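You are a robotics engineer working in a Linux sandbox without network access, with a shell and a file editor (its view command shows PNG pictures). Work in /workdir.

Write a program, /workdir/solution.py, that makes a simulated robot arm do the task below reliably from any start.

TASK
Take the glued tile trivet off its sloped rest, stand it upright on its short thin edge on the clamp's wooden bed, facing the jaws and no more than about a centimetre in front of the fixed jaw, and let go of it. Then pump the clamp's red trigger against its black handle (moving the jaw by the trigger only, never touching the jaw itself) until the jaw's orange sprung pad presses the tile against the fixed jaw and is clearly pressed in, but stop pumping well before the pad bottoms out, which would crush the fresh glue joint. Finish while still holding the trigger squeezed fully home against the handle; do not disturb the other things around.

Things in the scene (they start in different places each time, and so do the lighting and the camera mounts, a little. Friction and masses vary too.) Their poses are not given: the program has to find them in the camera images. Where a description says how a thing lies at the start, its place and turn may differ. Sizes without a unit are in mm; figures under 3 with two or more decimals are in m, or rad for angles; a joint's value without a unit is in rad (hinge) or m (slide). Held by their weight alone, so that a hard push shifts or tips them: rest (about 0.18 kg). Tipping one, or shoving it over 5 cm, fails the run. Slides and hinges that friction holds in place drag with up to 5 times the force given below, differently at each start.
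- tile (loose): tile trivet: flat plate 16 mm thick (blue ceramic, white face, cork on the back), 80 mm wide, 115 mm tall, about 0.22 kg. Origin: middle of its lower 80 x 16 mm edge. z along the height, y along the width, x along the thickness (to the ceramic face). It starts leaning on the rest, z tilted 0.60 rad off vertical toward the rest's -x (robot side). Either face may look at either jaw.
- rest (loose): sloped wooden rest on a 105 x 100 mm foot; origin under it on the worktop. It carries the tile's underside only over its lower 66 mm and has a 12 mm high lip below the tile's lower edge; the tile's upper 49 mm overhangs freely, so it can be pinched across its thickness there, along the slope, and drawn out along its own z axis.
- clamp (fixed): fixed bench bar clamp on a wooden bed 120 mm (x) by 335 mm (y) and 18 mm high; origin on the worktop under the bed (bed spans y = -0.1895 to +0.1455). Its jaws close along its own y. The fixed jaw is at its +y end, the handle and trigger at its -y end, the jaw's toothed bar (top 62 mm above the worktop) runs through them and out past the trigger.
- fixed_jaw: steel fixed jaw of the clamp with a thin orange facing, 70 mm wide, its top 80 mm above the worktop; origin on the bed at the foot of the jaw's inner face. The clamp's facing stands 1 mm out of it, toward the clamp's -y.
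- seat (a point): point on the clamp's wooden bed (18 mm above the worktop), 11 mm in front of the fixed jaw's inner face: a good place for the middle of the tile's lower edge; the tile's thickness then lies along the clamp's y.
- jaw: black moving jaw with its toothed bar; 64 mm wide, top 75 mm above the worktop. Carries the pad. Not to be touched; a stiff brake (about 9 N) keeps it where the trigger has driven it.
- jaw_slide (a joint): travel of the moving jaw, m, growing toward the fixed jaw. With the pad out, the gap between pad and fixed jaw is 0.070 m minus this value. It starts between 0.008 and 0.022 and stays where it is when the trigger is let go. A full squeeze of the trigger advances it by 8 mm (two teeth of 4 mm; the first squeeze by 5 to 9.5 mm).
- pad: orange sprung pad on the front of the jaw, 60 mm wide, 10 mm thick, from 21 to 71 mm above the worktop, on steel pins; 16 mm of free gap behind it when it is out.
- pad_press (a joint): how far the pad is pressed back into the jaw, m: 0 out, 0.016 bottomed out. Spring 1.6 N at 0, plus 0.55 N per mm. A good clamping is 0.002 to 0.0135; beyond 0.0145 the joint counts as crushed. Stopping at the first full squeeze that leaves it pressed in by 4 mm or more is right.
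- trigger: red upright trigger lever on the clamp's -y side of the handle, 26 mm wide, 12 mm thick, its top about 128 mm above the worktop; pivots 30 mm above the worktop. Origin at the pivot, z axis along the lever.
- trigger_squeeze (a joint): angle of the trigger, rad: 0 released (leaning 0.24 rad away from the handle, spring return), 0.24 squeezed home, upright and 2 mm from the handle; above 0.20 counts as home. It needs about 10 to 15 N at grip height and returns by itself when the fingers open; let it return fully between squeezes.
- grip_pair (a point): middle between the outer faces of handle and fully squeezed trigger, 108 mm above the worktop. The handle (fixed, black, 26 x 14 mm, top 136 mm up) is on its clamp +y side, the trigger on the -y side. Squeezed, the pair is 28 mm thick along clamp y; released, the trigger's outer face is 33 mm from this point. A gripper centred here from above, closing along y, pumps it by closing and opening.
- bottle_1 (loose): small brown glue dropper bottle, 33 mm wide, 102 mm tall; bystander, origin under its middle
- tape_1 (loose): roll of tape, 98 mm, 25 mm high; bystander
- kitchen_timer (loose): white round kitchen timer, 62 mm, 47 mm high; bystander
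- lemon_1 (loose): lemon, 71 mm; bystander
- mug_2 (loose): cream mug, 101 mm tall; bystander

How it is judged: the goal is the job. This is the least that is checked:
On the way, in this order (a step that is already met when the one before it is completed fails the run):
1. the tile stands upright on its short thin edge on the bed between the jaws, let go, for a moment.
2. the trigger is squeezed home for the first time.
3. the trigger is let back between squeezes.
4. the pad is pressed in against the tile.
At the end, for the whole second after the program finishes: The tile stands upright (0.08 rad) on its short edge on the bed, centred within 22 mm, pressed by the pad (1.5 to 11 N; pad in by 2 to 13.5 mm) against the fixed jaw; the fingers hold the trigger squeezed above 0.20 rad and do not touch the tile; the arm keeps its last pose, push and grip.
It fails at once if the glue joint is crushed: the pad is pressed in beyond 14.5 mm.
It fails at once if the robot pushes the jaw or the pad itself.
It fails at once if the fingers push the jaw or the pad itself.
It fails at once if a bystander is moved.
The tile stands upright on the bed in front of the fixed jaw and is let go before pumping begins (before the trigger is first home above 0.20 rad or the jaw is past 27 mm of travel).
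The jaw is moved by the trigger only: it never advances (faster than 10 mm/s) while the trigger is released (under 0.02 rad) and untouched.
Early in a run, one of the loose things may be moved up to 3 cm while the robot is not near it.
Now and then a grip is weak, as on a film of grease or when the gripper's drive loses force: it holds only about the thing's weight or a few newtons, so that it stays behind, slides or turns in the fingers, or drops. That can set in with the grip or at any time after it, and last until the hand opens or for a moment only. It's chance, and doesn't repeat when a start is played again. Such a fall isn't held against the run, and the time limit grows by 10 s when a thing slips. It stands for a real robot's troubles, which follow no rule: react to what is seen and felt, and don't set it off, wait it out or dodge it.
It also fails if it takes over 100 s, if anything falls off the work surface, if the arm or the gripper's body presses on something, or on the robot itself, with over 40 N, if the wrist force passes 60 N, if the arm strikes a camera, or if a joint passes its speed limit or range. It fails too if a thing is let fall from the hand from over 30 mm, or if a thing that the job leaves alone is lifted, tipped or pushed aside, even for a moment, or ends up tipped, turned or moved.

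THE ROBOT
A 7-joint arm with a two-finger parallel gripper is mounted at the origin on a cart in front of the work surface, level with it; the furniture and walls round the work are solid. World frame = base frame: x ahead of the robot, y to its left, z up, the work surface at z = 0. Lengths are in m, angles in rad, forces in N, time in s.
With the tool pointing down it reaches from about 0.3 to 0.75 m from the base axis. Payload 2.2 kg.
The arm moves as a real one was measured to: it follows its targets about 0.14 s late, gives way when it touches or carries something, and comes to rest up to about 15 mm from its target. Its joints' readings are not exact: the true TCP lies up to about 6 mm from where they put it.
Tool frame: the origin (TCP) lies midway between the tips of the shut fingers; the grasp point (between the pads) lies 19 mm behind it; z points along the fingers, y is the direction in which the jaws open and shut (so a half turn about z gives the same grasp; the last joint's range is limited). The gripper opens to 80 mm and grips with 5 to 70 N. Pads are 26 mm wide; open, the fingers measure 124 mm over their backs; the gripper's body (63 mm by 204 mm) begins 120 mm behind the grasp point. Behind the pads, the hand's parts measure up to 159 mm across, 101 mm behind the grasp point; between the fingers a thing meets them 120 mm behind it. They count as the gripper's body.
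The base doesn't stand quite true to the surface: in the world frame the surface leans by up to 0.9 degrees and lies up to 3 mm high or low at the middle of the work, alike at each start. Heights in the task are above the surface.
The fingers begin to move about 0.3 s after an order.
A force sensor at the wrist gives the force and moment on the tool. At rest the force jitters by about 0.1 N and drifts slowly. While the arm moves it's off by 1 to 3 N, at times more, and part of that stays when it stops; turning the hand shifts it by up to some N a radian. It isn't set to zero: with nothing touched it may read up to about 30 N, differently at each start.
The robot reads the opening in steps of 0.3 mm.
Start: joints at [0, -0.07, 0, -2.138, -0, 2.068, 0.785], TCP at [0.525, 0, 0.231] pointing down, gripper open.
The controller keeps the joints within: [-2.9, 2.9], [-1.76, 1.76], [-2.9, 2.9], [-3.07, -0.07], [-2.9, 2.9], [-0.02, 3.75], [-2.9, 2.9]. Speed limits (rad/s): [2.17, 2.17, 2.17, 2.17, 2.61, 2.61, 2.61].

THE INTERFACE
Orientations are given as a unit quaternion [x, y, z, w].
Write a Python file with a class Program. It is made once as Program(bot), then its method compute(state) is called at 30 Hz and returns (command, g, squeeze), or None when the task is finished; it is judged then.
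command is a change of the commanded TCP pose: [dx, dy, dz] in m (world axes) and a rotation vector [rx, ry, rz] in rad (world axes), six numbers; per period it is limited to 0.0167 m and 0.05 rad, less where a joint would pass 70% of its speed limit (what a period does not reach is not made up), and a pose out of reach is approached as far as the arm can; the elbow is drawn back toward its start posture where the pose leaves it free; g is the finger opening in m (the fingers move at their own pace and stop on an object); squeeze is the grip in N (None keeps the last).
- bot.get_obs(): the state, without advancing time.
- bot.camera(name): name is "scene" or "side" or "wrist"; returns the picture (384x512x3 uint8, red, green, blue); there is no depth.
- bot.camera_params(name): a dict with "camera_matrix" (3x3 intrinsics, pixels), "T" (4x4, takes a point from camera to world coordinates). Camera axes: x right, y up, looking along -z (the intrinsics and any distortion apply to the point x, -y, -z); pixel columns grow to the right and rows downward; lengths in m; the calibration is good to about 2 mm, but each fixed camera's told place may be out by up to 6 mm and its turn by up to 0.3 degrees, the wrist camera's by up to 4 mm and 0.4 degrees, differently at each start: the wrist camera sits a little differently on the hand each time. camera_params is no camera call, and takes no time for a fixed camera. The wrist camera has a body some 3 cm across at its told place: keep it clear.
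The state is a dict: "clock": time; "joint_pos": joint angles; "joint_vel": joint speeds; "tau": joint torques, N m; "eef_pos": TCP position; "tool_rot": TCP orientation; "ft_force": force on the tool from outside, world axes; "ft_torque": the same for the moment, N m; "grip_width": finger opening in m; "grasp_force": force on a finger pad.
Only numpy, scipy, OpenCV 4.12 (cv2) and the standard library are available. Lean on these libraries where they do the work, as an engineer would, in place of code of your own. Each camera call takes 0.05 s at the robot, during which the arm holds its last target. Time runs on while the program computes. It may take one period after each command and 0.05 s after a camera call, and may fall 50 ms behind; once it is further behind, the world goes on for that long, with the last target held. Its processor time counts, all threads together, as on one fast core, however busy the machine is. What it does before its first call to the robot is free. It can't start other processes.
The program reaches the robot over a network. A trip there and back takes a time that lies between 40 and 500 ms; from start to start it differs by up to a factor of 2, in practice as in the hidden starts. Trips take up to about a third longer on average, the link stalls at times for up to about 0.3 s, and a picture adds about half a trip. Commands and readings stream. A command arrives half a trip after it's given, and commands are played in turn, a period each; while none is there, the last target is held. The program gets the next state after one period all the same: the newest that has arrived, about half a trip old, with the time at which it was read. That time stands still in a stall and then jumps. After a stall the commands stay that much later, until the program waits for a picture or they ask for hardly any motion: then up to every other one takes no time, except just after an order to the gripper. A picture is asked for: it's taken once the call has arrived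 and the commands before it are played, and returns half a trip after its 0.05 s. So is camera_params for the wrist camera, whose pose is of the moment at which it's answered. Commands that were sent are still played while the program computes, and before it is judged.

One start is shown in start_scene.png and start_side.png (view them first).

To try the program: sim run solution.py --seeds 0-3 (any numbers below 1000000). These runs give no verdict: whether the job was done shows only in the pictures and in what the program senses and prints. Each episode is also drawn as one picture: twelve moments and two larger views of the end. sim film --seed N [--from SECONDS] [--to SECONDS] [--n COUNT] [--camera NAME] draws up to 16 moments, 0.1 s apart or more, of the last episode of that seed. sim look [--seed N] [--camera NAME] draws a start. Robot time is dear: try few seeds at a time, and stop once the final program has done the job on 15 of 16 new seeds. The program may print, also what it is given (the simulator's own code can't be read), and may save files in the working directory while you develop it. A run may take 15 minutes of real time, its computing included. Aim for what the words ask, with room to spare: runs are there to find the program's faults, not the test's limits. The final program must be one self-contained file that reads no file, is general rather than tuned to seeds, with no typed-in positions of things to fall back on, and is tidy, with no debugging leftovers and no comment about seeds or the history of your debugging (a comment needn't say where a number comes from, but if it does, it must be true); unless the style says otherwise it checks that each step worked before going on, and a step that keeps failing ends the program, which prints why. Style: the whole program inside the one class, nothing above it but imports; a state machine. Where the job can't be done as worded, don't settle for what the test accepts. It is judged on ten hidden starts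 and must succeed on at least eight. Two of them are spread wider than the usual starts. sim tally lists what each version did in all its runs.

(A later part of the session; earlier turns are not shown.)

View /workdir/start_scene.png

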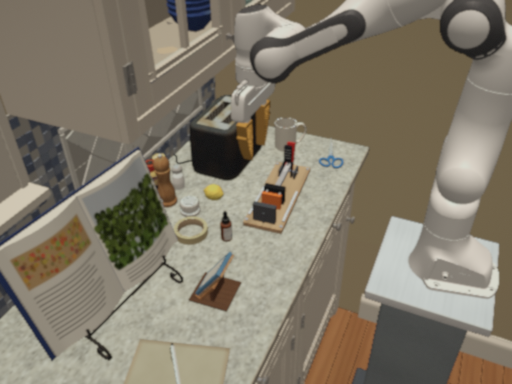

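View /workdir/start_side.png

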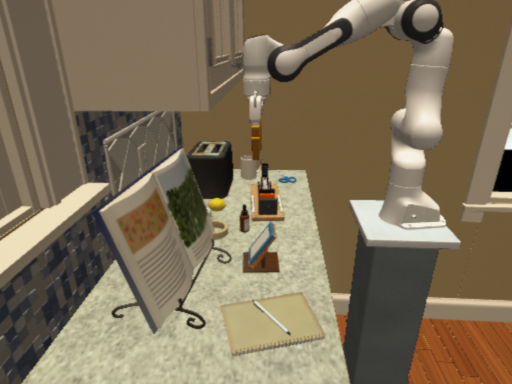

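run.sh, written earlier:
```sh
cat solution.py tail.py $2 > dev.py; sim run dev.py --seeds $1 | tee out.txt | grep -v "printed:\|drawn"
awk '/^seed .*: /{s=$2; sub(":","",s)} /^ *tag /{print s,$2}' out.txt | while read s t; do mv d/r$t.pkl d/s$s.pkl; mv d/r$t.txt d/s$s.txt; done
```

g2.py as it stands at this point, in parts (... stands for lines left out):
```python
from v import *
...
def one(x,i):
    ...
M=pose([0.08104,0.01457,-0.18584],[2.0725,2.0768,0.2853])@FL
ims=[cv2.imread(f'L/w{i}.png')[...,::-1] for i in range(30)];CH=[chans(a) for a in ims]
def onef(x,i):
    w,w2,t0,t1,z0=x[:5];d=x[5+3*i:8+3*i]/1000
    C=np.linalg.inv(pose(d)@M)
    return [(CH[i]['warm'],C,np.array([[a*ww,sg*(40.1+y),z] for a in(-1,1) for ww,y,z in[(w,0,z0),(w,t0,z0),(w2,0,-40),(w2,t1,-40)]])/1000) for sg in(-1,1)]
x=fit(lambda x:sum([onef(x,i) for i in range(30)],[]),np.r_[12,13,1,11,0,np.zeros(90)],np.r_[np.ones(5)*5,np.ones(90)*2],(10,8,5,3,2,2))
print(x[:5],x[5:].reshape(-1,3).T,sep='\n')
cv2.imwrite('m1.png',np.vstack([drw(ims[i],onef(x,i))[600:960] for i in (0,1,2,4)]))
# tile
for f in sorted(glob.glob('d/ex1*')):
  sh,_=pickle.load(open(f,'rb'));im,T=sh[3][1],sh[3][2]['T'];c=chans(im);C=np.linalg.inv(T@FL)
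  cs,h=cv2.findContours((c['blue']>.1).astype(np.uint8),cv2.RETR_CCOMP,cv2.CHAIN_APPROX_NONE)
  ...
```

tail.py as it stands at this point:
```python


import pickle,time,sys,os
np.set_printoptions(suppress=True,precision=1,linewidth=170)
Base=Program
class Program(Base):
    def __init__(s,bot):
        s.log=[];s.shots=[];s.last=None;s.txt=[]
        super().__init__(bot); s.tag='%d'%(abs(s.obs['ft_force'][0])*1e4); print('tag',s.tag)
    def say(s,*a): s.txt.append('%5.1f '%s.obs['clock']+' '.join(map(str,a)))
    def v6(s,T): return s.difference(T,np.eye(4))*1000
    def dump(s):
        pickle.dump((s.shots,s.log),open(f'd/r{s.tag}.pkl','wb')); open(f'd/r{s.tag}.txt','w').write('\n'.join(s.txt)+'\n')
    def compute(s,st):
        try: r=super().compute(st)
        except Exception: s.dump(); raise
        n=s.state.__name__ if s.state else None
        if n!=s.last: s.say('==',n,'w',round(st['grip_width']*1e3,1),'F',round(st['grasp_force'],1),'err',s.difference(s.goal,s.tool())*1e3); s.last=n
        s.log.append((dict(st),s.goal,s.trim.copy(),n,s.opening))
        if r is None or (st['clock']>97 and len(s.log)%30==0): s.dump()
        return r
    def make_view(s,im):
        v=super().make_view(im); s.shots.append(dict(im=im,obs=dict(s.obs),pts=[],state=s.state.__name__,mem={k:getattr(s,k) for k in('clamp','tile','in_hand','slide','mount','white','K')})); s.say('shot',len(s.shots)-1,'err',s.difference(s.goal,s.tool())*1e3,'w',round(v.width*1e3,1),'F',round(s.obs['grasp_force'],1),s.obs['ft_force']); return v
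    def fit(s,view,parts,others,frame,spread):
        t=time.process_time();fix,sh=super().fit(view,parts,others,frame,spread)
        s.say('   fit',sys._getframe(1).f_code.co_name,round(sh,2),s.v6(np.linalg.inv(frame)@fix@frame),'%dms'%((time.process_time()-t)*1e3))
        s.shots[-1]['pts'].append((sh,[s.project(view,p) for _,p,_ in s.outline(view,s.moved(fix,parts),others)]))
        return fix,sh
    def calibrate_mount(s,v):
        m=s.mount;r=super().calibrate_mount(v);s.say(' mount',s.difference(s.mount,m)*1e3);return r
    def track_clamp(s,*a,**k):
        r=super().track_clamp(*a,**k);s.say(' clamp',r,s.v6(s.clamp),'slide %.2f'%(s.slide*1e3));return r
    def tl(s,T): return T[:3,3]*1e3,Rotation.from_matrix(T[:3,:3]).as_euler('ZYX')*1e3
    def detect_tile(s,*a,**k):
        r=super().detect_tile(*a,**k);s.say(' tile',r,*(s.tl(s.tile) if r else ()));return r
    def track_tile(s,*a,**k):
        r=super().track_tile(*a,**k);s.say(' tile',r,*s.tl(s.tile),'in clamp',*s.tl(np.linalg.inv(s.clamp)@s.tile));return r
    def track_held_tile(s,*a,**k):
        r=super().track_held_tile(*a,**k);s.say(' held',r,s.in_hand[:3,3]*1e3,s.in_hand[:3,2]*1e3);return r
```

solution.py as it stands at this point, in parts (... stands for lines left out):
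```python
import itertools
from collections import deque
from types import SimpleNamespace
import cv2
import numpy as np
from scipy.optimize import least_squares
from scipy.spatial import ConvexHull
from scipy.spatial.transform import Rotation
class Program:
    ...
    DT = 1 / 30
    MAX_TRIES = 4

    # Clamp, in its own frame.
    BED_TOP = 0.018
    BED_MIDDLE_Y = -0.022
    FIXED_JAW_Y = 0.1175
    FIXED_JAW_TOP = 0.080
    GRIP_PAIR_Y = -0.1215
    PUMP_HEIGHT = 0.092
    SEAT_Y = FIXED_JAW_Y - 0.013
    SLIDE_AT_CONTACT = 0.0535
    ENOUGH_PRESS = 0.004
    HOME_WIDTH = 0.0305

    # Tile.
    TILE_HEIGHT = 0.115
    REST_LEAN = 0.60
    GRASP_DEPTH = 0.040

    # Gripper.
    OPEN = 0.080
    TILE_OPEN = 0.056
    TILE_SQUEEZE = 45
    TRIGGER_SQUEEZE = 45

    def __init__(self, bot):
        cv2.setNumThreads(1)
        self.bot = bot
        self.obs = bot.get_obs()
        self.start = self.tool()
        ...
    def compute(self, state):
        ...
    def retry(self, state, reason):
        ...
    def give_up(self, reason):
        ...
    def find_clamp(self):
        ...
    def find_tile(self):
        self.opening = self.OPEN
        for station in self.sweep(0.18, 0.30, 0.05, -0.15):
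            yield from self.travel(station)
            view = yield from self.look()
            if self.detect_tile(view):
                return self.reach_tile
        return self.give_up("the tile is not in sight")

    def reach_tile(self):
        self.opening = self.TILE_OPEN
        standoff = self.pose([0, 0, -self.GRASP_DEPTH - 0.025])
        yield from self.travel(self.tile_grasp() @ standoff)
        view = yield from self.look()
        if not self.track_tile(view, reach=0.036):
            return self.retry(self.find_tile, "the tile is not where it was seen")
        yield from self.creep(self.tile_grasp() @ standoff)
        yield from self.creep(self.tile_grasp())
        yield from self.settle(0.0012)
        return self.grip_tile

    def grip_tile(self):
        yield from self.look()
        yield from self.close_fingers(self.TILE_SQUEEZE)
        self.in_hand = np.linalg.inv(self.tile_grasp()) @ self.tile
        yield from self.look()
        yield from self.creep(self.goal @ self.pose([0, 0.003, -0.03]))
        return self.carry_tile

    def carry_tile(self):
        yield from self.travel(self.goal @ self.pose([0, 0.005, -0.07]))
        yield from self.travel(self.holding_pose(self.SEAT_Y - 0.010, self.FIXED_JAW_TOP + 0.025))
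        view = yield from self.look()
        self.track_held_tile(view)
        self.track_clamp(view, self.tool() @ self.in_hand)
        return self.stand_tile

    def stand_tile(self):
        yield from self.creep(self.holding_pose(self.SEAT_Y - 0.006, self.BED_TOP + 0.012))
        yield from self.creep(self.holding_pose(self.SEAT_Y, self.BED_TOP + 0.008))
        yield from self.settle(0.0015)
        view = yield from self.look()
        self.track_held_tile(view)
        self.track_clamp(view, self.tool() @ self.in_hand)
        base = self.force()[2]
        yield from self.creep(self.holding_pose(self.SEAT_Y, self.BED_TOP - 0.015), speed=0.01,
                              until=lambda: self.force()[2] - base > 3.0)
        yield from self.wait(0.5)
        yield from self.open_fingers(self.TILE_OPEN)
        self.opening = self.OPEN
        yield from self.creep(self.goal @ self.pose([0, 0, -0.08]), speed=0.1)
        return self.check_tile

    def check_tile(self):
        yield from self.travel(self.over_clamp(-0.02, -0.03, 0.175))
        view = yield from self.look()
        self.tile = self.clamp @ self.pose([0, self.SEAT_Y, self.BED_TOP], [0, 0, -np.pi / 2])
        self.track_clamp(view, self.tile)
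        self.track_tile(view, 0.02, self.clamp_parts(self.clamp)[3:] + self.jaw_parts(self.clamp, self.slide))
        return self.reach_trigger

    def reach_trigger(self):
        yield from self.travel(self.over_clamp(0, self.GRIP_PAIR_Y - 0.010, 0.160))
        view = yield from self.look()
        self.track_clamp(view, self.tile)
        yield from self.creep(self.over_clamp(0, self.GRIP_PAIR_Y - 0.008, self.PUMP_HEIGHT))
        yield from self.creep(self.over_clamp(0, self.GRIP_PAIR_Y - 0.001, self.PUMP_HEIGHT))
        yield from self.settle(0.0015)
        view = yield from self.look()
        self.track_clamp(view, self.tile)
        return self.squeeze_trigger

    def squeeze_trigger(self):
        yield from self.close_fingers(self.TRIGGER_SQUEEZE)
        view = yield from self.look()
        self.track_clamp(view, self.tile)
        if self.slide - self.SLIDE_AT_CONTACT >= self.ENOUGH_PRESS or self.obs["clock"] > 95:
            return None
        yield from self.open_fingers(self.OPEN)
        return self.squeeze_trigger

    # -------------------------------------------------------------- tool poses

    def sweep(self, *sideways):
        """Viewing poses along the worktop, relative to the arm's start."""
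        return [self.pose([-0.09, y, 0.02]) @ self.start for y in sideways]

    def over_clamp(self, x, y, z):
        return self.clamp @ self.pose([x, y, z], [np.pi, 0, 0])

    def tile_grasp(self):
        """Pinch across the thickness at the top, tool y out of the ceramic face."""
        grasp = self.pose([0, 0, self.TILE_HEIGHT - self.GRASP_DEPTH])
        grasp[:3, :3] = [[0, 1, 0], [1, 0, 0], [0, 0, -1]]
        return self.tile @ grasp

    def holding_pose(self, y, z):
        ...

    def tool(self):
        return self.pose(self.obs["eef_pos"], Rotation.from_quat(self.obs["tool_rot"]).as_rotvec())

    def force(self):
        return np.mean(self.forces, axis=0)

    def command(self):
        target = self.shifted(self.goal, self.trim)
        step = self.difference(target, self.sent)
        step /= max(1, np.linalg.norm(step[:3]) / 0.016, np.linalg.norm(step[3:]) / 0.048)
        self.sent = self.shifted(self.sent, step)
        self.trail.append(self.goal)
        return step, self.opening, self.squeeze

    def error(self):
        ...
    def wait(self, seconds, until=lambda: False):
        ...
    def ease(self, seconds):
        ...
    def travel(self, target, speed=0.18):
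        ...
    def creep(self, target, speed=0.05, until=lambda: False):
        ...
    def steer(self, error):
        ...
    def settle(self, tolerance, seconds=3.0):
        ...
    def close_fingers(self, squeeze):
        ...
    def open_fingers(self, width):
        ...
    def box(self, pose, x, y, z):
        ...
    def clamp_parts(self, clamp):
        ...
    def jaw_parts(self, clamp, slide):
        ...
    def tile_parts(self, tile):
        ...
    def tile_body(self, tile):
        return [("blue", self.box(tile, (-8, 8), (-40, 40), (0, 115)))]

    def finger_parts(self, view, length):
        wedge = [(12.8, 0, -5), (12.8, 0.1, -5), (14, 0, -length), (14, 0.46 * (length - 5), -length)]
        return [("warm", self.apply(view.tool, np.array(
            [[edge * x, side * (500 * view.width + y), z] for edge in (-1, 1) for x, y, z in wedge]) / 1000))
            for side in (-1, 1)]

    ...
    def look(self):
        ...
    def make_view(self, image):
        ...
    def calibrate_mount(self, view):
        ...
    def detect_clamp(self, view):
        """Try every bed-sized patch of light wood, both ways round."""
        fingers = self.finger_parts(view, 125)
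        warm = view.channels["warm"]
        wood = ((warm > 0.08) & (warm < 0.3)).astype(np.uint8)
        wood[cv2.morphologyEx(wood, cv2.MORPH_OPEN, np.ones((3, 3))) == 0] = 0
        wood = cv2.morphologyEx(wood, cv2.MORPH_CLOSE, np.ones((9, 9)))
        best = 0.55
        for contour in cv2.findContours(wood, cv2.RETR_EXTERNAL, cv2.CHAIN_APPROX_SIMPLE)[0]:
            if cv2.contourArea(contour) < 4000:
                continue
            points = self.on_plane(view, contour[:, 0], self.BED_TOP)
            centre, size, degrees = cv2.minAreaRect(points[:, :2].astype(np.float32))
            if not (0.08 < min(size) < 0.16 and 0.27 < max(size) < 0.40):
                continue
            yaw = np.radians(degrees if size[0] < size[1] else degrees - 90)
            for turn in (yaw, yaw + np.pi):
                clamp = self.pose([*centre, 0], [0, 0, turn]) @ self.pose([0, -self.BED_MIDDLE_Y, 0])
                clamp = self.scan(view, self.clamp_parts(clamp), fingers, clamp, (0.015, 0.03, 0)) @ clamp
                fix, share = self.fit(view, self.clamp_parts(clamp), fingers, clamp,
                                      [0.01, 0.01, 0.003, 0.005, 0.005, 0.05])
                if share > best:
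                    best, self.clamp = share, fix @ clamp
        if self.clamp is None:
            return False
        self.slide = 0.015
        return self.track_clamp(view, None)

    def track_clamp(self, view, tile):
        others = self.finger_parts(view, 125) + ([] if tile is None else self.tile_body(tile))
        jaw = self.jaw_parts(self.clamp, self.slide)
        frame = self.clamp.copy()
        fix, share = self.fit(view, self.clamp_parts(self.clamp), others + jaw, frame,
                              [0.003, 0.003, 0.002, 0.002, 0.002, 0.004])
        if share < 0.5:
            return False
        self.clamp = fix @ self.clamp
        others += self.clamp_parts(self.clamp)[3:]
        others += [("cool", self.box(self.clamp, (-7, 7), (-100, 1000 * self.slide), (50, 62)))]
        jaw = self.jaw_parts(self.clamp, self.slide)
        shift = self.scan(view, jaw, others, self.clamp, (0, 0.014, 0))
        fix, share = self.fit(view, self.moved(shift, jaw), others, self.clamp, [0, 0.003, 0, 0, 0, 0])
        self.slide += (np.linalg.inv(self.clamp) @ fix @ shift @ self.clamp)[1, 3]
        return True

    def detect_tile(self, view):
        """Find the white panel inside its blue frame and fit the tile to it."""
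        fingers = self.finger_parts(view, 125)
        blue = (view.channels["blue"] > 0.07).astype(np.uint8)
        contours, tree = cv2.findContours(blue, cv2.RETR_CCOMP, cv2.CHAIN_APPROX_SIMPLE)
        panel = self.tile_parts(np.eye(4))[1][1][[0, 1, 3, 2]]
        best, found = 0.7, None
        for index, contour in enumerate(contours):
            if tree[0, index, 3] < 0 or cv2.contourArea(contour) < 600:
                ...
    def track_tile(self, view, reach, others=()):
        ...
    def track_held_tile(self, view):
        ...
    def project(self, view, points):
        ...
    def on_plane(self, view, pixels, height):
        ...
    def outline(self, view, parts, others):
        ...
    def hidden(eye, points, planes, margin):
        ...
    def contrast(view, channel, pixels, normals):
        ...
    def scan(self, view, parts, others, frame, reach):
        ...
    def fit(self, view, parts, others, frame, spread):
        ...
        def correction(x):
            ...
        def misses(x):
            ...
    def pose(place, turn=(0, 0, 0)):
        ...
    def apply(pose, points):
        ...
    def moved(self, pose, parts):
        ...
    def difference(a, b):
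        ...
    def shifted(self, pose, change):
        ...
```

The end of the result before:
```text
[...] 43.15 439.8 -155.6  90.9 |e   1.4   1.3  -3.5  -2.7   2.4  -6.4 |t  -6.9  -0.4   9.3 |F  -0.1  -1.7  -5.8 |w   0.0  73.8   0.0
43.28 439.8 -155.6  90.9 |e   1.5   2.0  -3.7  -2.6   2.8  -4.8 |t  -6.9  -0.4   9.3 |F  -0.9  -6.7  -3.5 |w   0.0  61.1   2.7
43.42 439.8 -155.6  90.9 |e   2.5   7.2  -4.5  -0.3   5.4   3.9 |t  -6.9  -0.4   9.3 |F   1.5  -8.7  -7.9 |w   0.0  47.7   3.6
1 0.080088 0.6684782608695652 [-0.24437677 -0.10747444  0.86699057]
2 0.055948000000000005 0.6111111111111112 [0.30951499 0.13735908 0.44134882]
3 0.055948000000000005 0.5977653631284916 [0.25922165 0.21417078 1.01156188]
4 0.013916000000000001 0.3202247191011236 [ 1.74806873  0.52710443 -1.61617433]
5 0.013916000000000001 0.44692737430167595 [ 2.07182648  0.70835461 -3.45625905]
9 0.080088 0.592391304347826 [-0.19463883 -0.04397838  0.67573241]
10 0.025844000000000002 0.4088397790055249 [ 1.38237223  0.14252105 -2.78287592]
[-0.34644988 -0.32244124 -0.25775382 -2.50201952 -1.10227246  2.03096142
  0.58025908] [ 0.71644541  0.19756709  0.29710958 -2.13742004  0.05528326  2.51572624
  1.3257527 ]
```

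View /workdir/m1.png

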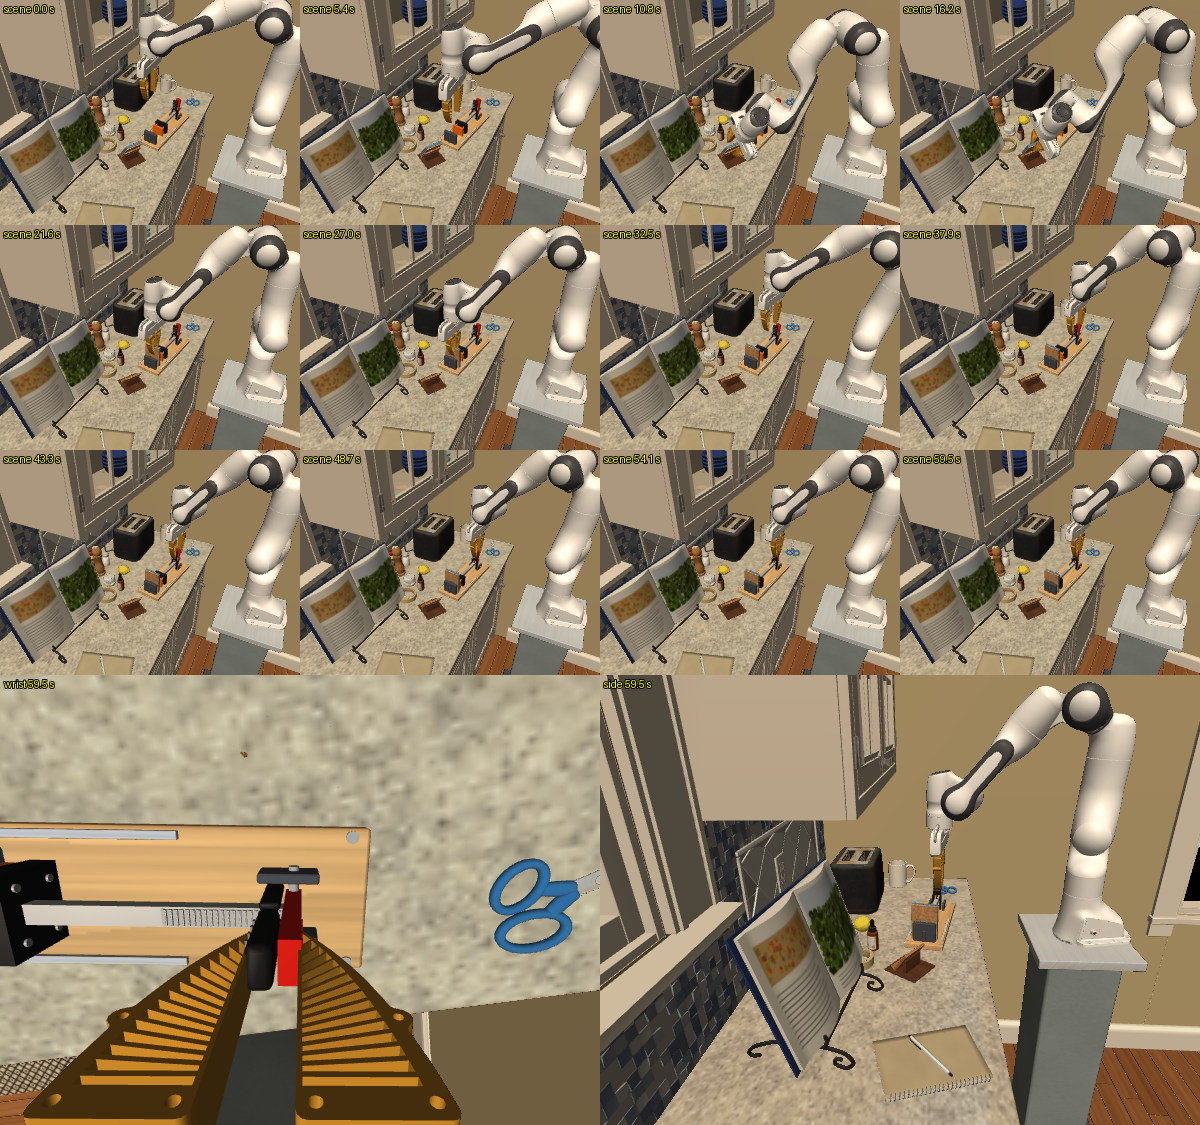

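```bash
cd /workdir; (sed -n 1,2p g2.py; sed -n '/^# fingers/,/^# tile/p' g2.py) | sed 's/w,w2,t0,t1,z0=x\[:5\]/w,w2,gp,t1,_=x[:5];z0=0;t0=.1/; s/40.1+y/40.15+gp+y/; s/12,13,1,11,0/13,13,1,17,0/; s/^print(x\[:5\].*/print(x[:5],x[5:].reshape(-1,3).mean(0),x[5:].reshape(-1,3).std(0))/' > g5.py; python3 g5.py
python3 - <<'E'
import pickle,glob,numpy as np
sh,_=pickle.load(open(sorted(glob.glob('/workdir/d/ex1*'))[1],'rb'))
def ray(i,u,v):
    c=sh[i][2];d=np.linalg.inv(c['camera_matrix'])@[u,v,1];d=c['T'][:3,:3]@(d*[1,-1,-1]);return c['T'][:3,3],d/np.linalg.norm(d)
rs=[ray(0,112,154),ray(1,711-512,122)]
A=sum(np.eye(3)-np.outer(d,d) for o,d in rs);print('cabinet corner',np.linalg.solve(A,sum((np.eye(3)-np.outer(d,d))@o for o,d in rs)))
E
```

```text
res 0.24443471527089194 2768
[13.32 13.27  0.54 21.37 -0.  ] [0.41 0.03 0.37] [1.68 1.6  1.55]
cabinet corner [0.61264151 0.41135755 0.44801884]
```

```bash
cd /workdir; cat > ed.py <<'E'
import re
s=open('solution.py').read()
def rep(a,b):
    global s
    assert s.count(a)==1,(s.count(a),a); s=s.replace(a,b)
def fn(name,new):
    global s
    m=re.search(r'    def %s\(.*?(?=\n    (def |@|# ---)|\Z)'%name,s,re.S); assert m,name
    s=s[:m.start()]+new.strip('\n')+'\n'+s[m.end():] if new else s[:m.start()]+s[m.end()+1:]
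def save(): open('solution.py','w').write(s)
E
cat > e1.py <<'E'
from ed import *
rep("PUMP_HEIGHT = 0.092","PUMP_HEIGHT = 0.090")
rep("GRASP_DEPTH = 0.040","GRASP_DEPTH = 0.038")
rep("HOME_WIDTH = 0.0305","HOME_WIDTH = 0.0285")
rep("    TILE_SQUEEZE = 45\n","    PADS_BEHIND_TIPS = 0.019\n    TILE_SQUEEZE = 45\n")
fn('reach_tile','''
    def reach_tile(self):
        self.opening = self.TILE_OPEN
        standoff = self.pose([0, 0, -self.GRASP_DEPTH - 0.022])
        yield from self.travel(self.tile_grasp() @ standoff)
        view = yield from self.look()
        if not self.track_tile(view, reach=0.036):
            return self.retry(self.find_tile, "the tile is not where it was seen")
        yield from self.creep(self.tile_grasp() @ standoff)
        if (yield from self.creep(self.tile_grasp(), until=self.pushed(8))):
            yield from self.creep(self.tile_grasp() @ standoff)
            return self.retry(self.find_tile, "the fingers bumped on their way to the tile")
        yield from self.settle()
        return self.grip_tile
''')
fn('grip_tile','''
    def grip_tile(self):
        view = yield from self.look()
        seen = self.track_tile(view, reach=0.004)
        self.in_hand = np.linalg.inv(view.tool) @ self.tile
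        if not seen or np.linalg.norm(self.difference(self.tile_grasp(), view.tool)[:3]) > 0.012:
            return self.retry(self.back_off, "the tile is not between the fingers")
        yield from self.close_fingers(self.TILE_SQUEEZE)
        if not self.holds_tile():
            return self.retry(self.back_off, "the fingers did not close on the tile")
        self.square_up_held_tile()
        return self.lift_tile

    def lift_tile(self):
        gripped, depth = self.goal, self.in_hand[2, 3]
        yield from self.creep(gripped @ self.pose([0, 0.004, -0.035]))
        view = yield from self.look()
        if not self.track_held_tile(view) or self.in_hand[2, 3] > depth + 0.008:
            if self.holds_tile():
                yield from self.creep(gripped, until=self.pushed(4))
            return self.retry(self.back_off, "the tile did not come with the hand")
        return self.carry_tile

    def back_off(self):
        yield from self.open_fingers(self.TILE_OPEN)
        yield from self.creep(self.goal @ self.pose([0, 0, -0.065]), speed=0.1)
        view = yield from self.look()
        return self.reach_tile if self.track_tile(view, reach=0.02) else self.find_tile
''')
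fn('carry_tile','''
    def carry_tile(self):
        yield from self.travel(self.pose([0, 0, 0.03]) @ self.goal @ self.pose([0, 0, -0.06]))
        yield from self.travel(self.holding_pose(self.SEAT_Y - 0.010, self.FIXED_JAW_TOP + 0.035))
        return self.lower_tile

    def lower_tile(self):
        view = yield from self.look()
        if not self.holds_tile():
            return self.retry(self.find_tile, "the tile slipped out of the fingers")
        self.track_held_tile(view)
        self.track_clamp(view, view.tool @ self.in_hand)
        above = self.holding_pose(self.SEAT_Y - 0.010, self.FIXED_JAW_TOP + 0.035)
        if (yield from self.creep(self.holding_pose(self.SEAT_Y - 0.004, self.BED_TOP + 0.014), speed=0.06,
                                  until=self.pushed(6))):
            yield from self.creep(above, speed=0.1)
            return self.retry(self.lower_tile, "the tile caught on its way down between the jaws")
        yield from self.creep(self.holding_pose(self.SEAT_Y, self.BED_TOP + 0.008))
        yield from self.settle()
        return self.stand_tile
''')
fn('stand_tile','''
    def stand_tile(self):
        view = yield from self.look()
        self.track_held_tile(view)
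        self.track_clamp(view, view.tool @ self.in_hand)
        touching, blocked = self.pushed(2.2), self.pushed(6)

        def height():
            return (np.linalg.inv(self.clamp) @ self.tool() @ self.in_hand)[2, 3] - self.BED_TOP

        def landed():
            return blocked() or height() < (0.004 if touching() else -0.005)

        if not (yield from self.creep(self.holding_pose(self.SEAT_Y, self.BED_TOP - 0.025), 0.012, landed)):
            if not (yield from self.wait(0.6, landed)):
                return self.retry(self.stand_tile, "the tile does not come down on the bed")
        return self.release_tile

    def release_tile(self):
        if not (yield from self.open_fingers(self.TILE_OPEN)):
            return self.retry(self.release_tile, "the fingers do not open")
        self.opening = self.OPEN
        yield from self.creep(self.pose([0, 0, 0.075]) @ self.goal, speed=0.1)
        return self.check_tile
''')
fn('check_tile','''
    def check_tile(self):
        yield from self.travel(self.over_clamp(-0.025, -0.02, 0.175))
        view = yield from self.look()
        self.tile = self.upright(self.SEAT_Y, self.BED_TOP)
        self.track_clamp(view, self.tile)
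        if not self.track_tile(view, reach=0.02):
            return self.retry(self.find_tile, "the tile did not stay standing")
        placed = np.linalg.inv(self.clamp) @ self.tile
        if abs(placed[0, 3]) > 0.014 or placed[1, 3] < self.SEAT_Y - 0.005 or placed[2, 2] < np.cos(0.06):
            return self.retry(self.reach_tile, "the tile stands off its seat")
        if not self.track_jaw(view):
            return self.retry(self.check_tile, "the moving jaw cannot be made out")
        return self.reach_trigger
''')
fn('reach_trigger','''
    def reach_trigger(self):
        above = self.over_clamp(0, self.GRIP_PAIR_Y - 0.012, 0.160)
        yield from self.travel(above)
        view = yield from self.look()
        if not self.track_clamp(view, self.tile):
            return self.retry(self.check_tile, "the handle cannot be made out")
        yield from self.settle(across=0.004)
        bumped = self.pushed(8)
        if (yield from self.creep(self.over_clamp(0, self.GRIP_PAIR_Y - 0.010, self.PUMP_HEIGHT), until=bumped)):
            yield from self.creep(above)
            return self.retry(self.reach_trigger, "the fingers bumped on their way to the trigger")
        yield from self.creep(self.over_clamp(0, self.GRIP_PAIR_Y - 0.001, self.PUMP_HEIGHT))
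        yield from self.settle(across=0.003)
        return self.squeeze_trigger
''')
fn('squeeze_trigger','''
    def squeeze_trigger(self):
        yield from self.close_fingers(self.TRIGGER_SQUEEZE)
        view = yield from self.look()
        self.track_clamp(view, self.tile)
        self.track_jaw(view)
        if view.width > self.HOME_WIDTH:
            return self.retry(self.release_trigger, "the trigger did not come home")
        if self.slide - self.SLIDE_AT_CONTACT >= self.ENOUGH_PRESS:
            return None
        return self.release_trigger

    def release_trigger(self):
        self.trim[:3] += 0.5 * self.error()[:3]
        if not (yield from self.open_fingers(self.OPEN)):
            return self.retry(self.release_trigger, "the fingers do not open")
        return self.squeeze_trigger
''')
fn('over_clamp','''
    def lean(self, y):
        """Backward tilt that keeps the wrist clear of the wall cabinet when working at the clamp's y."""
        beyond_start = self.apply(self.clamp, np.array([0, y, 0]))[0] - self.start[0, 3]
        pads = self.pose([0, 0, -self.PADS_BEHIND_TIPS])
        return pads @ self.pose([0, 0, 0], [0, np.clip(beyond_start / 0.3, 0, 0.2), 0]) @ np.linalg.inv(pads)

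    def over_clamp(self, x, y, z):
        return self.clamp @ self.pose([x, y, z], [np.pi, 0, 0]) @ self.lean(y)
''')
rep("return self.tile @ grasp","return self.tile @ grasp @ self.lean(self.SEAT_Y)")
fn('holding_pose','''
    def upright(self, y, z):
        """Tile pose with its foot at the clamp's (0, y, z) and its ceramic face toward the pad."""
        return self.clamp @ self.pose([0, y, z], [0, 0, -np.pi / 2])

    def holding_pose(self, y, z):
        return self.upright(y, z) @ np.linalg.inv(self.in_hand)
''')
rep('''    def command(self):''','''    def pushed(self, newtons):
        """A test for whether the push back along the fingers has since grown by this much."""
        before, back = self.force(), -self.goal[:3, 2]
        return lambda: (self.force() - before) @ back > newtons

    def holds_tile(self):
        return 0.011 < self.obs["grip_width"] < 0.019

    def command(self):''')
fn('settle','''
    def settle(self, across=0.0015):
        """Steer onto the goal, most closely in the direction in which the fingers shut."""
        for _ in range(round(2.0 / self.DT)):
            left = self.difference(self.goal, self.tool())
            if np.all(np.abs(left[:3] @ self.goal[:3, :3]) < [0.005, across, 0.004]):
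                return
            self.steer(self.error())
            yield self.command()
''')
rep("[(12.8, 0, -5), (12.8, 0.1, -5), (14, 0, -length), (14, 0.46 * (length - 5), -length)]","[(0.5, 0), (0.6, 0), (0.5, -length), (0.55 * length, -length)]")
rep("[[edge * x, side * (500 * view.width + y), z] for edge in (-1, 1) for x, y, z in wedge]","[[x, side * (500 * view.width + y), z] for x in (-13.3, 13.3) for y, z in wedge]")
fn('track_clamp','''
    def track_clamp(self, view, tile):
        others = self.finger_parts(view, 125) + self.tile_body(tile) + self.jaw_parts(self.clamp, self.slide)
        fix, share = self.fit(view, self.clamp_parts(self.clamp), others, self.clamp, [0.004] * 3 + [0.005] * 3)
        if share < 0.45:
            return False
        self.clamp = fix @ self.clamp
        return True

    def track_jaw(self, view):
        """Measure how far the moving jaw has travelled."""
        bar = ("cool", self.box(self.clamp, (-7, 7), (-100, 1000 * self.slide), (50, 62)))
        others = self.finger_parts(view, 125) + self.tile_body(self.tile) + self.clamp_parts(self.clamp)[3:] + [bar]
        jaw = self.jaw_parts(self.clamp, self.slide)
        shift = self.scan(view, jaw, others, self.clamp, (0, 0.014, 0))
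        fix, share = self.fit(view, self.moved(shift, jaw), others, self.clamp, [0, 0.003, 0, 0, 0, 0])
        if share < 0.6:
            return False
        self.slide += (np.linalg.inv(self.clamp) @ fix @ shift @ self.clamp)[1, 3]
        return True
''')
rep("return self.track_clamp(view, None)","return self.track_jaw(view)")
rep('''return [("blue", self.box(tile, (-8, 8)''','''return [] if tile is None else [("blue", self.box(tile, (-8, 8)''')
fn('track_tile','''
    def track_tile(self, view, reach):
        others = (self.finger_parts(view, 125) + self.clamp_parts(self.clamp)[3:]
                  + self.jaw_parts(self.clamp, self.slide))
        tile = self.scan(view, self.tile_parts(self.tile), others, np.eye(4), (reach, reach, 0)) @ self.tile
        fix, share = self.fit(view, self.tile_parts(tile), others, self.pose(tile[:3, 3]),
                              [0.005, 0.005, 0.003, 0.005, 0.005, 0.03])
        if share < 0.5:
            return False
        self.tile = fix @ tile
        return True
''')
fn('track_held_tile','''
    def square_up_held_tile(self):
        """Shut fingers centre the tile between them and lay it flat against their pads."""
        turn = np.arctan2(-self.in_hand[0, 2], -self.in_hand[2, 2])
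        self.in_hand = self.pose(self.in_hand[:3, 3] * [1, 0, 1], [0, turn, 0])
        self.in_hand[:3, :3] = self.in_hand[:3, :3] @ self.TILE_AXES

    def track_held_tile(self, view):
        """Measure how far the tile has slid and turned in the fingers, from the ends of its blue rim."""
        if not self.holds_tile():
            return False
        column, row = np.round(self.project(view, self.apply(view.tool, np.array([0.02, 0.002, 0])))).astype(int)
        band = view.channels["blue"][:, column - 25:column + 25]
        level = band[row - 10:row + 10].max(axis=1).mean()
        if level < 0.1:
            return False
        stats = cv2.connectedComponentsWithStats((band > 0.5 * level).astype(np.uint8))[2][1:]
        _, top, _, length, _ = stats[stats[:, cv2.CC_STAT_AREA].argmax()]
        pads = self.pose([0, 0, -self.PADS_BEHIND_TIPS])

        def slipped(x):
            return pads @ self.pose([0, 0, 0.01 * x[0]], [0, 0.05 * x[1], 0]) @ np.linalg.inv(pads) @ self.in_hand

        def misses(x):
            rows = self.project(view, self.tile_parts(view.tool @ slipped(x))[0][1])[:, 1]
            return np.r_[rows.min() - top + 0.5, rows.max() - top - length + 0.5, x]

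        self.in_hand = slipped(least_squares(misses, [0, 0]).x)
        return True
''')
rep("grasp[:3, :3] = [[0, 1, 0], [1, 0, 0], [0, 0, -1]]","grasp[:3, :3] = self.TILE_AXES")
rep("    REST_LEAN = 0.60\n","    TILE_AXES = np.array([[0, 1, 0], [1, 0, 0], [0, 0, -1]])    # in the tool frame, when held\n")
save()
E
python3 e1.py
cat >> tail.py <<'E'
    def track_jaw(s,*a,**k):
        r=super().track_jaw(*a,**k);s.say(' JAW',r,'slide %.2f'%(s.slide*1e3));return r
    def square_up_held_tile(s):
        s.say(' pre ',s.in_hand[:3,3]*1e3,s.in_hand[:3,2]*1e3,s.in_hand[:3,0]*1e3);super().square_up_held_tile()
    def retry(s,st,why): s.say('RETRY',why); return super().retry(st,why)
E
cat > top.py <<'E'
    def squeeze_trigger(s):
        r=yield from super().squeeze_trigger()
        return r or s.inspect
    def inspect(s):
        yield from s.open_fingers(.08)
        yield from s.creep(s.over_clamp(0,s.GRIP_PAIR_Y-.012,.18),.1)
        yield from s.travel(s.over_clamp(-.04,.095,.16))
        v=yield from s.look(); s.track_clamp(v,s.tile); s.track_tile(v,.006)
        for k in (0,1):
            sl=[.054,s.slide][k]
            fix,sh=s.fit(v,s.jaw_parts(s.clamp,sl)[k:k+1],s.finger_parts(v,125)+s.tile_body(s.tile),s.clamp,[0,.003,0,0,0,0])
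            s.say(' JAW top',['pad','jaw'][k],round(sh,2),round(1e3*(sl+(np.linalg.inv(s.clamp)@fix@s.clamp)[1,3]),2))
E
bash run.sh 19-23 top.py; for s in 19 20 21 22 23; do echo "--- $s"; grep -E "==|JAW|tile (T|F)|held |pre |RETRY|mount " d/s$s.txt | grep -v "fit\|_trigger w"; done
```

```text
seed 19: ran (55.46 s, 0.79 s of it while the program computed)
  peaks (forces smoothed over 0.04 s; joint_speed as a share of its limit): {'wrist_N': 8.41, 'joint_speed': 0.35}
    tag 19287
seed 20: ran (56.0 s, 0.78 s of it while the program computed)
  peaks (forces smoothed over 0.04 s; joint_speed as a share of its limit): {'wrist_N': 10.59, 'joint_speed': 0.34}
    tag 48252
seed 21: ran (52.07 s, 0.78 s of it while the program computed)
  peaks (forces smoothed over 0.04 s; joint_speed as a share of its limit): {'wrist_N': 9.3, 'joint_speed': 0.34}
    tag 29555
seed 22: ran (68.54 s, 0.79 s of it while the program computed)
  peaks (forces smoothed over 0.04 s; joint_speed as a share of its limit): {'wrist_N': 8.65, 'joint_speed': 0.34}
    tag 17983
    Trying again: the fingers did not close on the tile.
    Trying again: the fingers did not close on the tile.
seed 23: ran (53.98 s, 0.87 s of it while the program computed)
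  peaks (forces smoothed over 0.04 s; joint_speed as a share of its limit): {'wrist_N': 9.2, 'joint_speed': 0.37}
    tag 58084
5 run
--- 19
  0.2 == find_clamp w 80.4 F 0.0 err [-0.2 -0.3  0.1  0.  -0.  -0. ]
  2.1  mount [ 0.8  1.8 -0.7 -0.   0.  -0. ]
  2.1  JAW True slide 12.15
  2.1 == find_tile w 80.1 F 0.0 err [ -7.8  -3.7   3.7 -13.6  -3.7  13.6]
  5.2  tile True [549.5 277.8  11. ] [-544.5 -614.2   11.1]
  5.2 == reach_tile w 80.1 F 0.0 err [  4.2   6.3   2.2   7.   -0.8 -12.5]
  7.8  tile True [553.5 267.   11.5] [-553.1 -616.4   12.6] in clamp [-11.5 303.6  13.5] [-360.7 -612.3    8.4]
 10.3  tile True [552.5 270.   15. ] [-548.9 -625.1   13.1] in clamp [-13.  306.4  16.9] [-356.4 -621.     8.9]
 10.3 == grip_tile w 55.9 F 0.0 err [-1.1 -1.4  1.9  1.9  2.8 -1. ]
 11.7  pre  [-0.2  0.7 71.1] [    4.3    -5.2 -1000. ] [   2.6 1000.    -5.2]
 11.7 == lift_tile w 13.9 F 45.0 err [-3.6 -2.3  1.2  4.1 10.8 -6.3]
 13.4  held True [-2.6  0.  71.1] [  31.4    0.  -999.5]
 13.4 == carry_tile w 13.9 F 45.0 err [ -9.4  -7.3  14.  -18.3   9.2  13.3]
 16.1 == lower_tile w 13.9 F 45.0 err [   8.8  -48.5   10.5  143.1   38.  -234.4]
 17.0  held True [-11.7   0.   70.8] [ 131.7    0.  -991.3]
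 19.6  held True [-14.7   0.   70.4] [ 164.6    0.  -986.4]
 19.6 == stand_tile w 13.9 F 45.0 err [  1.6  -1.    2.7 -15.1   3.   -7.1]
 21.0 == release_tile w 13.9 F 45.0 err [ 0.  -1.7 -9.2  0.7 -8.2 -0.7]
 23.0 == check_tile w 67.6 F 0.0 err [-4.4 -0.4 63.   4.7  6.   3.1]
 24.9  tile True [534.8  73.2  17.2] [-1734.2     4.3    17.6] in clamp [  6.7 108.7  18.9] [-1545.2     4.3    11.6]
 24.9  JAW True slide 11.60
 31.8  JAW True slide 21.00
 35.2  JAW True slide 28.70
 38.6  JAW True slide 36.66
 42.1  JAW True slide 44.49
 45.5  JAW True slide 52.42
 48.9  JAW True slide 59.99
 48.9 == inspect w 25.8 F 45.2 err [  0.1  -0.   -0.5 -10.6  13.1  -5.3]
 53.9  tile True [532.9  71.1  16.5] [-1760.1    10.4    19.9] in clamp [  5.2 108.8  16.2] [-1567.8     1.9    17.5]
 53.9  JAW top pad 0.93 52.7
 53.9  JAW top jaw 0.89 60.46
 53.9 == None w 80.1 F 0.0 err [ -1.5   2.6   0.3   3.5  -9.8 -14.4]
--- 20
  0.1 == find_clamp w 80.4 F 0.0 err [-0.2 -0.3  0.1 -0.   0.   0. ]
  1.9  mount [ 0.2 -0.5  0.6 -0.   0.   0. ]
  3.6  mount [ 0.2 -0.1 -0.5  0.   0.   0. ]
  3.6  JAW True slide 11.07
  3.6 == find_tile w 80.1 F 0.0 err [  3.2  -7.2   2.8 -10.3   1.2  10.9]
  7.0  tile True [506.6 325.3  11.6] [-366.5 -606.7   11.4]
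  7.0 == reach_tile w 80.1 F 0.0 err [  4.9   5.1   2.1   2.3  -2.5 -11.5]
  9.6  tile True [513.5 315.8  14. ] [-373.1 -613.1   14.1] in clamp [ 93.3 400.3  14.4] [-372.6 -614.8    9.4]
 11.5 == grip_tile w 55.9 F 0.0 err [ 2.9 -1.1 -2.3  0.2 -3.   1.2]
 11.9  tile True [512.9 317.5  16.6] [-370.2 -624.5   15.1] in clamp [ 92.6 402.1  17.1] [-369.7 -626.2   10.3]
 13.2  pre  [-1.   1.5 74.5] [  -3.7  -11.3 -999.9] [  1.7 999.9 -11.3]
 13.2 == lift_tile w 13.9 F 45.0 err [-1.3 -3.3 -0.1  3.4  6.  -4.8]
 14.7  held True [-2.3  0.  73. ] [  10.2    0.  -999.9]
 14.7 == carry_tile w 13.9 F 45.0 err [ -8.   -8.4  12.5 -18.1   6.4  10.5]
 17.7 == lower_tile w 13.9 F 45.0 err [ -2.8 -23.5  11.1  63.4  20.6 -89.3]
 18.4  held True [-2.4  0.  73. ] [  10.7    0.  -999.9]
 20.8  held True [-2.4  0.  73. ] [  10.8    0.  -999.9]
 20.8 == stand_tile w 13.9 F 45.0 err [-0.9  0.2  0.5  1.8 -2.1 -0.2]
 22.4 == release_tile w 13.9 F 45.0 err [ -0.1  -0.9 -10.2  -1.    2.9  -0.9]
 24.3 == check_tile w 78.4 F 0.0 err [-3.7 -0.7 44.9 -1.2 -4.   0.1]
 26.0  tile True [423.7  22.5  12.5] [-1570.      6.      2.2] in clamp [  1.8 107.5  14.5] [-1572.9     3.6     1.5]
 26.0  JAW True slide 10.51
 31.8  JAW True slide 17.51
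 35.0  JAW True slide 25.24
 38.0  JAW True slide 32.99
 41.0  JAW True slide 40.87
 44.0  JAW True slide 48.82
 46.9  JAW True slide 56.47
 50.0  JAW True slide 64.05
 50.0 == inspect w 26.1 F 45.3 err [  1.   -0.7  -1.  -12.8   8.6  -5. ]
 54.4  tile True [424.4  24.7  12.8] [-1575.3    11.7     4.4] in clamp [  1.8 108.2  14. ] [-1576.1     4.4    12.4]
 54.4  JAW top pad 0.91 52.07
 54.4  JAW top jaw 0.87 63.8
 54.4 == None w 80.1 F 0.0 err [ -3.2   2.9   3.6   2.7 -21.  -15.9]
--- 21
  0.2 == find_clamp w 80.4 F 0.0 err [-0.2 -0.3  0.1  0.   0.   0. ]
  2.2  mount [-1.2 -0.6  0.5 -0.   0.  -0. ]
  2.2  JAW True slide 20.59
  2.2 == find_tile w 80.1 F 0.0 err [ -7.8  -3.7   3.7 -13.6  -3.7  13.6]
  5.2  tile True [485.1 210.7  12.9] [-782.8 -601.5    7.2]
  5.2 == reach_tile w 80.1 F 0.0 err [  4.1   6.3   2.2   6.7  -0.8 -12.5]
  7.7  tile True [487.8 202.9  11.5] [-803.8 -603.6    8.7] in clamp [ -9.9 267.5  15.8] [-630.9 -600.4    6.7]
 10.2  tile True [488.5 204.2  13.3] [-790.2 -621.6    7.7] in clamp [ -9.5 268.9  17.6] [-617.3 -618.4    5.8]
 10.2 == grip_tile w 55.9 F 0.0 err [-0.  -0.4  3.1  0.4  0.8  2.8]
 11.6  pre  [ 1.2  2.5 72.9] [  -8.3  -17.  -999.8] [ 13.7 999.8 -17.1]
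 11.6 == lift_tile w 13.9 F 45.0 err [-2.1 -0.1  2.2  3.4  7.4  0.2]
 13.3  held True [ 2.9  0.  69.8] [ -26.7    0.  -999.6]
 13.3 == carry_tile w 13.9 F 45.0 err [ -4.2  -3.1  17.  -15.7   9.    6.6]
 15.8 == lower_tile w 13.9 F 45.0 err [   6.6  -52.8    7.3  163.    30.6 -213.8]
 16.7  held True [ 3.   0.  69.7] [ -27.6    0.  -999.6]
 19.5  held True [ 1.9  0.  70.6] [ -16.1    0.  -999.9]
 19.5 == stand_tile w 13.9 F 45.0 err [-0.8  0.5  2.9 -0.4 -1.1 -7. ]
 20.9 == release_tile w 13.9 F 45.0 err [ 0.9 -0.4 -7.  -2.1 -3.3 -5.7]
 22.9 == check_tile w 65.3 F 0.0 err [-2.2 -0.9 65.7 -4.   2.9 -3.9]
 24.7  tile True [473.8  44.3  11.1] [-1733.4     3.4     7.6] in clamp [  2.8 108.1  14.5] [-1563.5     5.7     0.2]
 24.7  JAW True slide 20.04
 32.0  JAW True slide 28.96
 35.4  JAW True slide 36.63
 38.8  JAW True slide 44.49
 42.2  JAW True slide 52.21
 45.7  JAW True slide 59.95
 45.7 == inspect w 26.1 F 45.2 err [  0.4  -1.2   0.8 -13.9  11.4  -4.5]
 50.4  tile True [474.8  44.5  11.7] [-1745.6     8.1     9.4] in clamp [  2.8 108.7  12.9] [-1572.3     1.9     9.7]
 50.4  JAW top pad 1.0 52.59
 50.4  JAW top jaw 0.88 60.2
 50.4 == None w 80.1 F 0.0 err [ -3.2   3.    2.9   5.  -16.  -16.1]
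--- 22
  0.1 == find_clamp w 80.4 F 0.0 err [-0.2 -0.3  0.1  0.   0.   0. ]
  1.8  mount [ 1.4 -0.9 -1.5  0.  -0.   0. ]
  1.8  JAW True slide 12.93
  1.8 == find_tile w 80.1 F 0.0 err [ -7.8  -3.6   3.7 -13.7  -3.6  13.9]
  4.6  tile True [560.9 314.6   9.2] [-321.5 -617.     3.2]
  4.6 == reach_tile w 80.1 F 0.0 err [  4.3   6.2   2.3   7.8  -0.7 -13. ]
  7.4  tile True [569.5 299.5   8.2] [-328.  -621.3    3.4] in clamp [126.  431.4  12.4] [-383.5 -614.5    3.4]
  9.3 == grip_tile w 55.9 F 0.0 err [ 3.  -1.  -1.9  0.2 -3.5  1.2]
  9.8  tile True [569.6 303.8   9.9] [-326.4 -632.9    6. ] in clamp [126.4 435.7  14.1] [-382.  -626.1    6. ]
 11.0 RETRY the fingers did not close on the tile
 11.0 == back_off w 19.6 F 45.2 err [-0.3 -3.8  0.6  5.7  5.6 -6.9]
 13.3  tile False [569.6 303.8   9.9] [-326.4 -632.9    6. ] in clamp [126.4 435.7  14.1] [-382.  -626.1    6. ]
 13.3 == find_tile w 55.9 F 0.0 err [ -9.7  -6.6   5.  -12.9  15.2   6.2]
 15.9  tile True [566.4 312.4  12.3] [-303.4 -698.4   -2.5]
 15.9 == reach_tile w 80.1 F 0.0 err [ -4.5   1.2   7.1  10.4   4.  -19.5]
 18.6  tile True [577.3 296.6  11.3] [-312.8 -702.5   -2.2] in clamp [133.6 428.1  15.4] [-368.4 -695.6   -2.1]
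 20.6 == grip_tile w 55.9 F 0.0 err [ 2.6 -1.4 -1.7  0.2 -2.1  1.9]
 21.1  tile True [571.9 300.8  15.7] [-308.5 -699.1   -2.4] in clamp [128.5 432.4  19.9] [-364.2 -692.3   -2.2]
 22.3 RETRY the fingers did not close on the tile
 22.3 == back_off w 21.0 F 44.6 err [ 0.7 -3.9  1.6  3.1  1.  -4.1]
 24.5  tile True [573.1 301.9  16.2] [-290.3 -725.5   -7. ] in clamp [129.8 433.5  20.4] [-346.1 -718.7   -6.7]
 24.5 == reach_tile w 55.9 F 0.0 err [-10.4  -7.8   4.5 -17.2  19.2   2.5]
 25.5  tile True [575.5 299.6  14.7] [-302.8 -724.4   -7.2] in clamp [132.  431.1  18.9] [-358.4 -717.6   -7. ]
 27.9  tile True [575.7 302.3  19. ] [-292.1 -746.3  -11.7] in clamp [132.4 433.7  23.2] [-347.9 -739.5  -11.4]
 27.9 == grip_tile w 55.9 F 0.0 err [ 1.  -1.7 -2.  -1.3  0.2  0.4]
 29.1  pre  [ 1.2  2.2 75.9] [  -2.1  -22.2 -999.8] [  8.9 999.7 -22.2]
 29.1 == lift_tile w 13.9 F 45.0 err [-1.  -2.1 -2.2 -4.3  1.4  0.2]
 30.5  held True [ 4.9  0.  72.3] [ -41.     0.  -999.2]
 30.5 == carry_tile w 13.9 F 45.0 err [-10.1  -7.6  12.6 -18.7  10.3  -1.2]
 33.7 == lower_tile w 13.9 F 45.0 err [  4.3 -21.    5.6  42.9  32.7 -67.8]
 34.3  held True [ 4.1  0.  72.4] [ -32.6    0.  -999.5]
 36.7  held True [ 4.2  0.  71.6] [ -33.6    0.  -999.4]
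 36.7 == stand_tile w 13.9 F 45.0 err [-0.2 -0.4  0.  -0.9 -1.8 -3.9]
 38.3 == release_tile w 13.9 F 45.0 err [-0.1 -0.7 -9.4  1.1  2.1  2.5]
 40.1 == check_tile w 79.5 F 0.0 err [-4.  -1.1 38.1 -4.3  0.1  2.3]
 41.9  tile True [466.7 -30.5  10.8] [-1518.      4.4     8.8] in clamp [  4.  106.9  13.8] [-1576.      7.3     0.8]
 41.9  JAW True slide 12.70
 48.1  JAW True slide 20.99
 51.0  JAW True slide 28.66
 53.9  JAW True slide 36.45
 56.8  JAW True slide 44.42
 59.6  JAW True slide 52.22
 62.5  JAW True slide 59.74
 62.5 == inspect w 25.8 F 45.1 err [ 1.9 -0.3 -1.6 -8.5 19.3 -0.7]
 67.0  tile True [467.2 -28.8  11.3] [-1518.5     9.8    10.5] in clamp [  3.9 109.1  12.1] [-1573.6     1.9     4.8]
 67.0  JAW top pad 0.93 52.7
 67.0  JAW top jaw 1.0 60.53
 67.0 == None w 80.1 F 0.0 err [ -3.1   4.    4.2   4.4 -19.7 -17.6]
--- 23
  0.1 == find_clamp w 80.4 F 0.0 err [-0.2 -0.3  0.1  0.  -0.  -0. ]
  1.9  mount [ 1.1 -0.6  2.4 -0.   0.  -0. ]
  1.9  JAW True slide 7.49
  1.9 == find_tile w 80.1 F 0.0 err [ -7.8  -3.6   3.7 -13.6  -3.7  13.8]
  4.7  tile True [549.2 206.9  12.5] [-1127.4  -600.2     4.4]
  4.7 == reach_tile w 80.1 F 0.0 err [  4.4   6.3   2.2   6.8  -0.7 -12.9]
  6.7  tile True [549.9 195.6  12. ] [-1146.6  -606.8     4.8] in clamp [ 30.3 225.7  15.5] [-981.6 -606.7    4.9]
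  9.4  tile True [549.1 200.8  14.8] [-1139.   -616.8     4.6] in clamp [ 28.6 230.7  18.3] [-973.9 -616.7    4.6]
  9.4 == grip_tile w 55.9 F 0.0 err [-0.8  1.2  3.7  2.8 -0.1 -7.4]
 10.7  pre  [ 0.9 -1.8 67.9] [   -0.9    -7.5 -1000. ] [  -0.4 1000.    -7.5]
 10.7 == lift_tile w 14.2 F 45.5 err [ -3.    2.1   2.4   9.6  12.  -13.8]
 12.2  held True [ 3.   0.  68.6] [ -25.1    0.  -999.7]
 12.2 == carry_tile w 14.2 F 44.8 err [ -0.4   1.3  17.3 -11.    8.1  12. ]
 14.4 == lower_tile w 14.2 F 44.8 err [ -16.9  -66.5    6.   232.9   22.1 -186.3]
 15.3  held True [ 2.4  0.  67.9] [ -17.3    0.  -999.9]
 17.9  held True [ 2.2  0.  68.7] [ -15.5    0.  -999.9]
 17.9 == stand_tile w 14.2 F 44.8 err [-0.5 -0.1  0.2 -5.2  7.6 -7. ]
 19.4 == release_tile w 14.2 F 44.8 err [ 2.1 -1.1 -9.1 -2.1 -9.  -7.9]
 21.2 == check_tile w 77.0 F 0.0 err [-8.8 -4.4 45.7 -9.6 -1.9  2. ]
 23.0  tile True [504.3  84.6  12.3] [-1749.4     6.3     0.5] in clamp [  2.9 108.3  15. ] [-1584.8     8.4     1.8]
 23.0  JAW True slide 6.81
 29.4  JAW True slide 13.43
 32.5  JAW True slide 21.20
 35.5  JAW True slide 28.96
 38.6  JAW True slide 36.92
 41.9  JAW True slide 44.77
 44.9  JAW True slide 52.65
 48.0  JAW True slide 60.30
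 48.0 == inspect w 26.1 F 45.2 err [  0.8  -1.   -0.2 -14.8   7.2  -8. ]
 52.4  tile True [504.9  84.3  12.9] [-1741.7     8.5     2.5] in clamp [  2.8 109.   13.1] [-1574.4     1.8     5.2]
 52.4  JAW top pad 1.0 52.85
 52.4  JAW top jaw 0.88 60.31
 52.4 == None w 80.1 F 0.0 err [ -1.4   4.   -0.    9.7  -8.7 -16.5]
```

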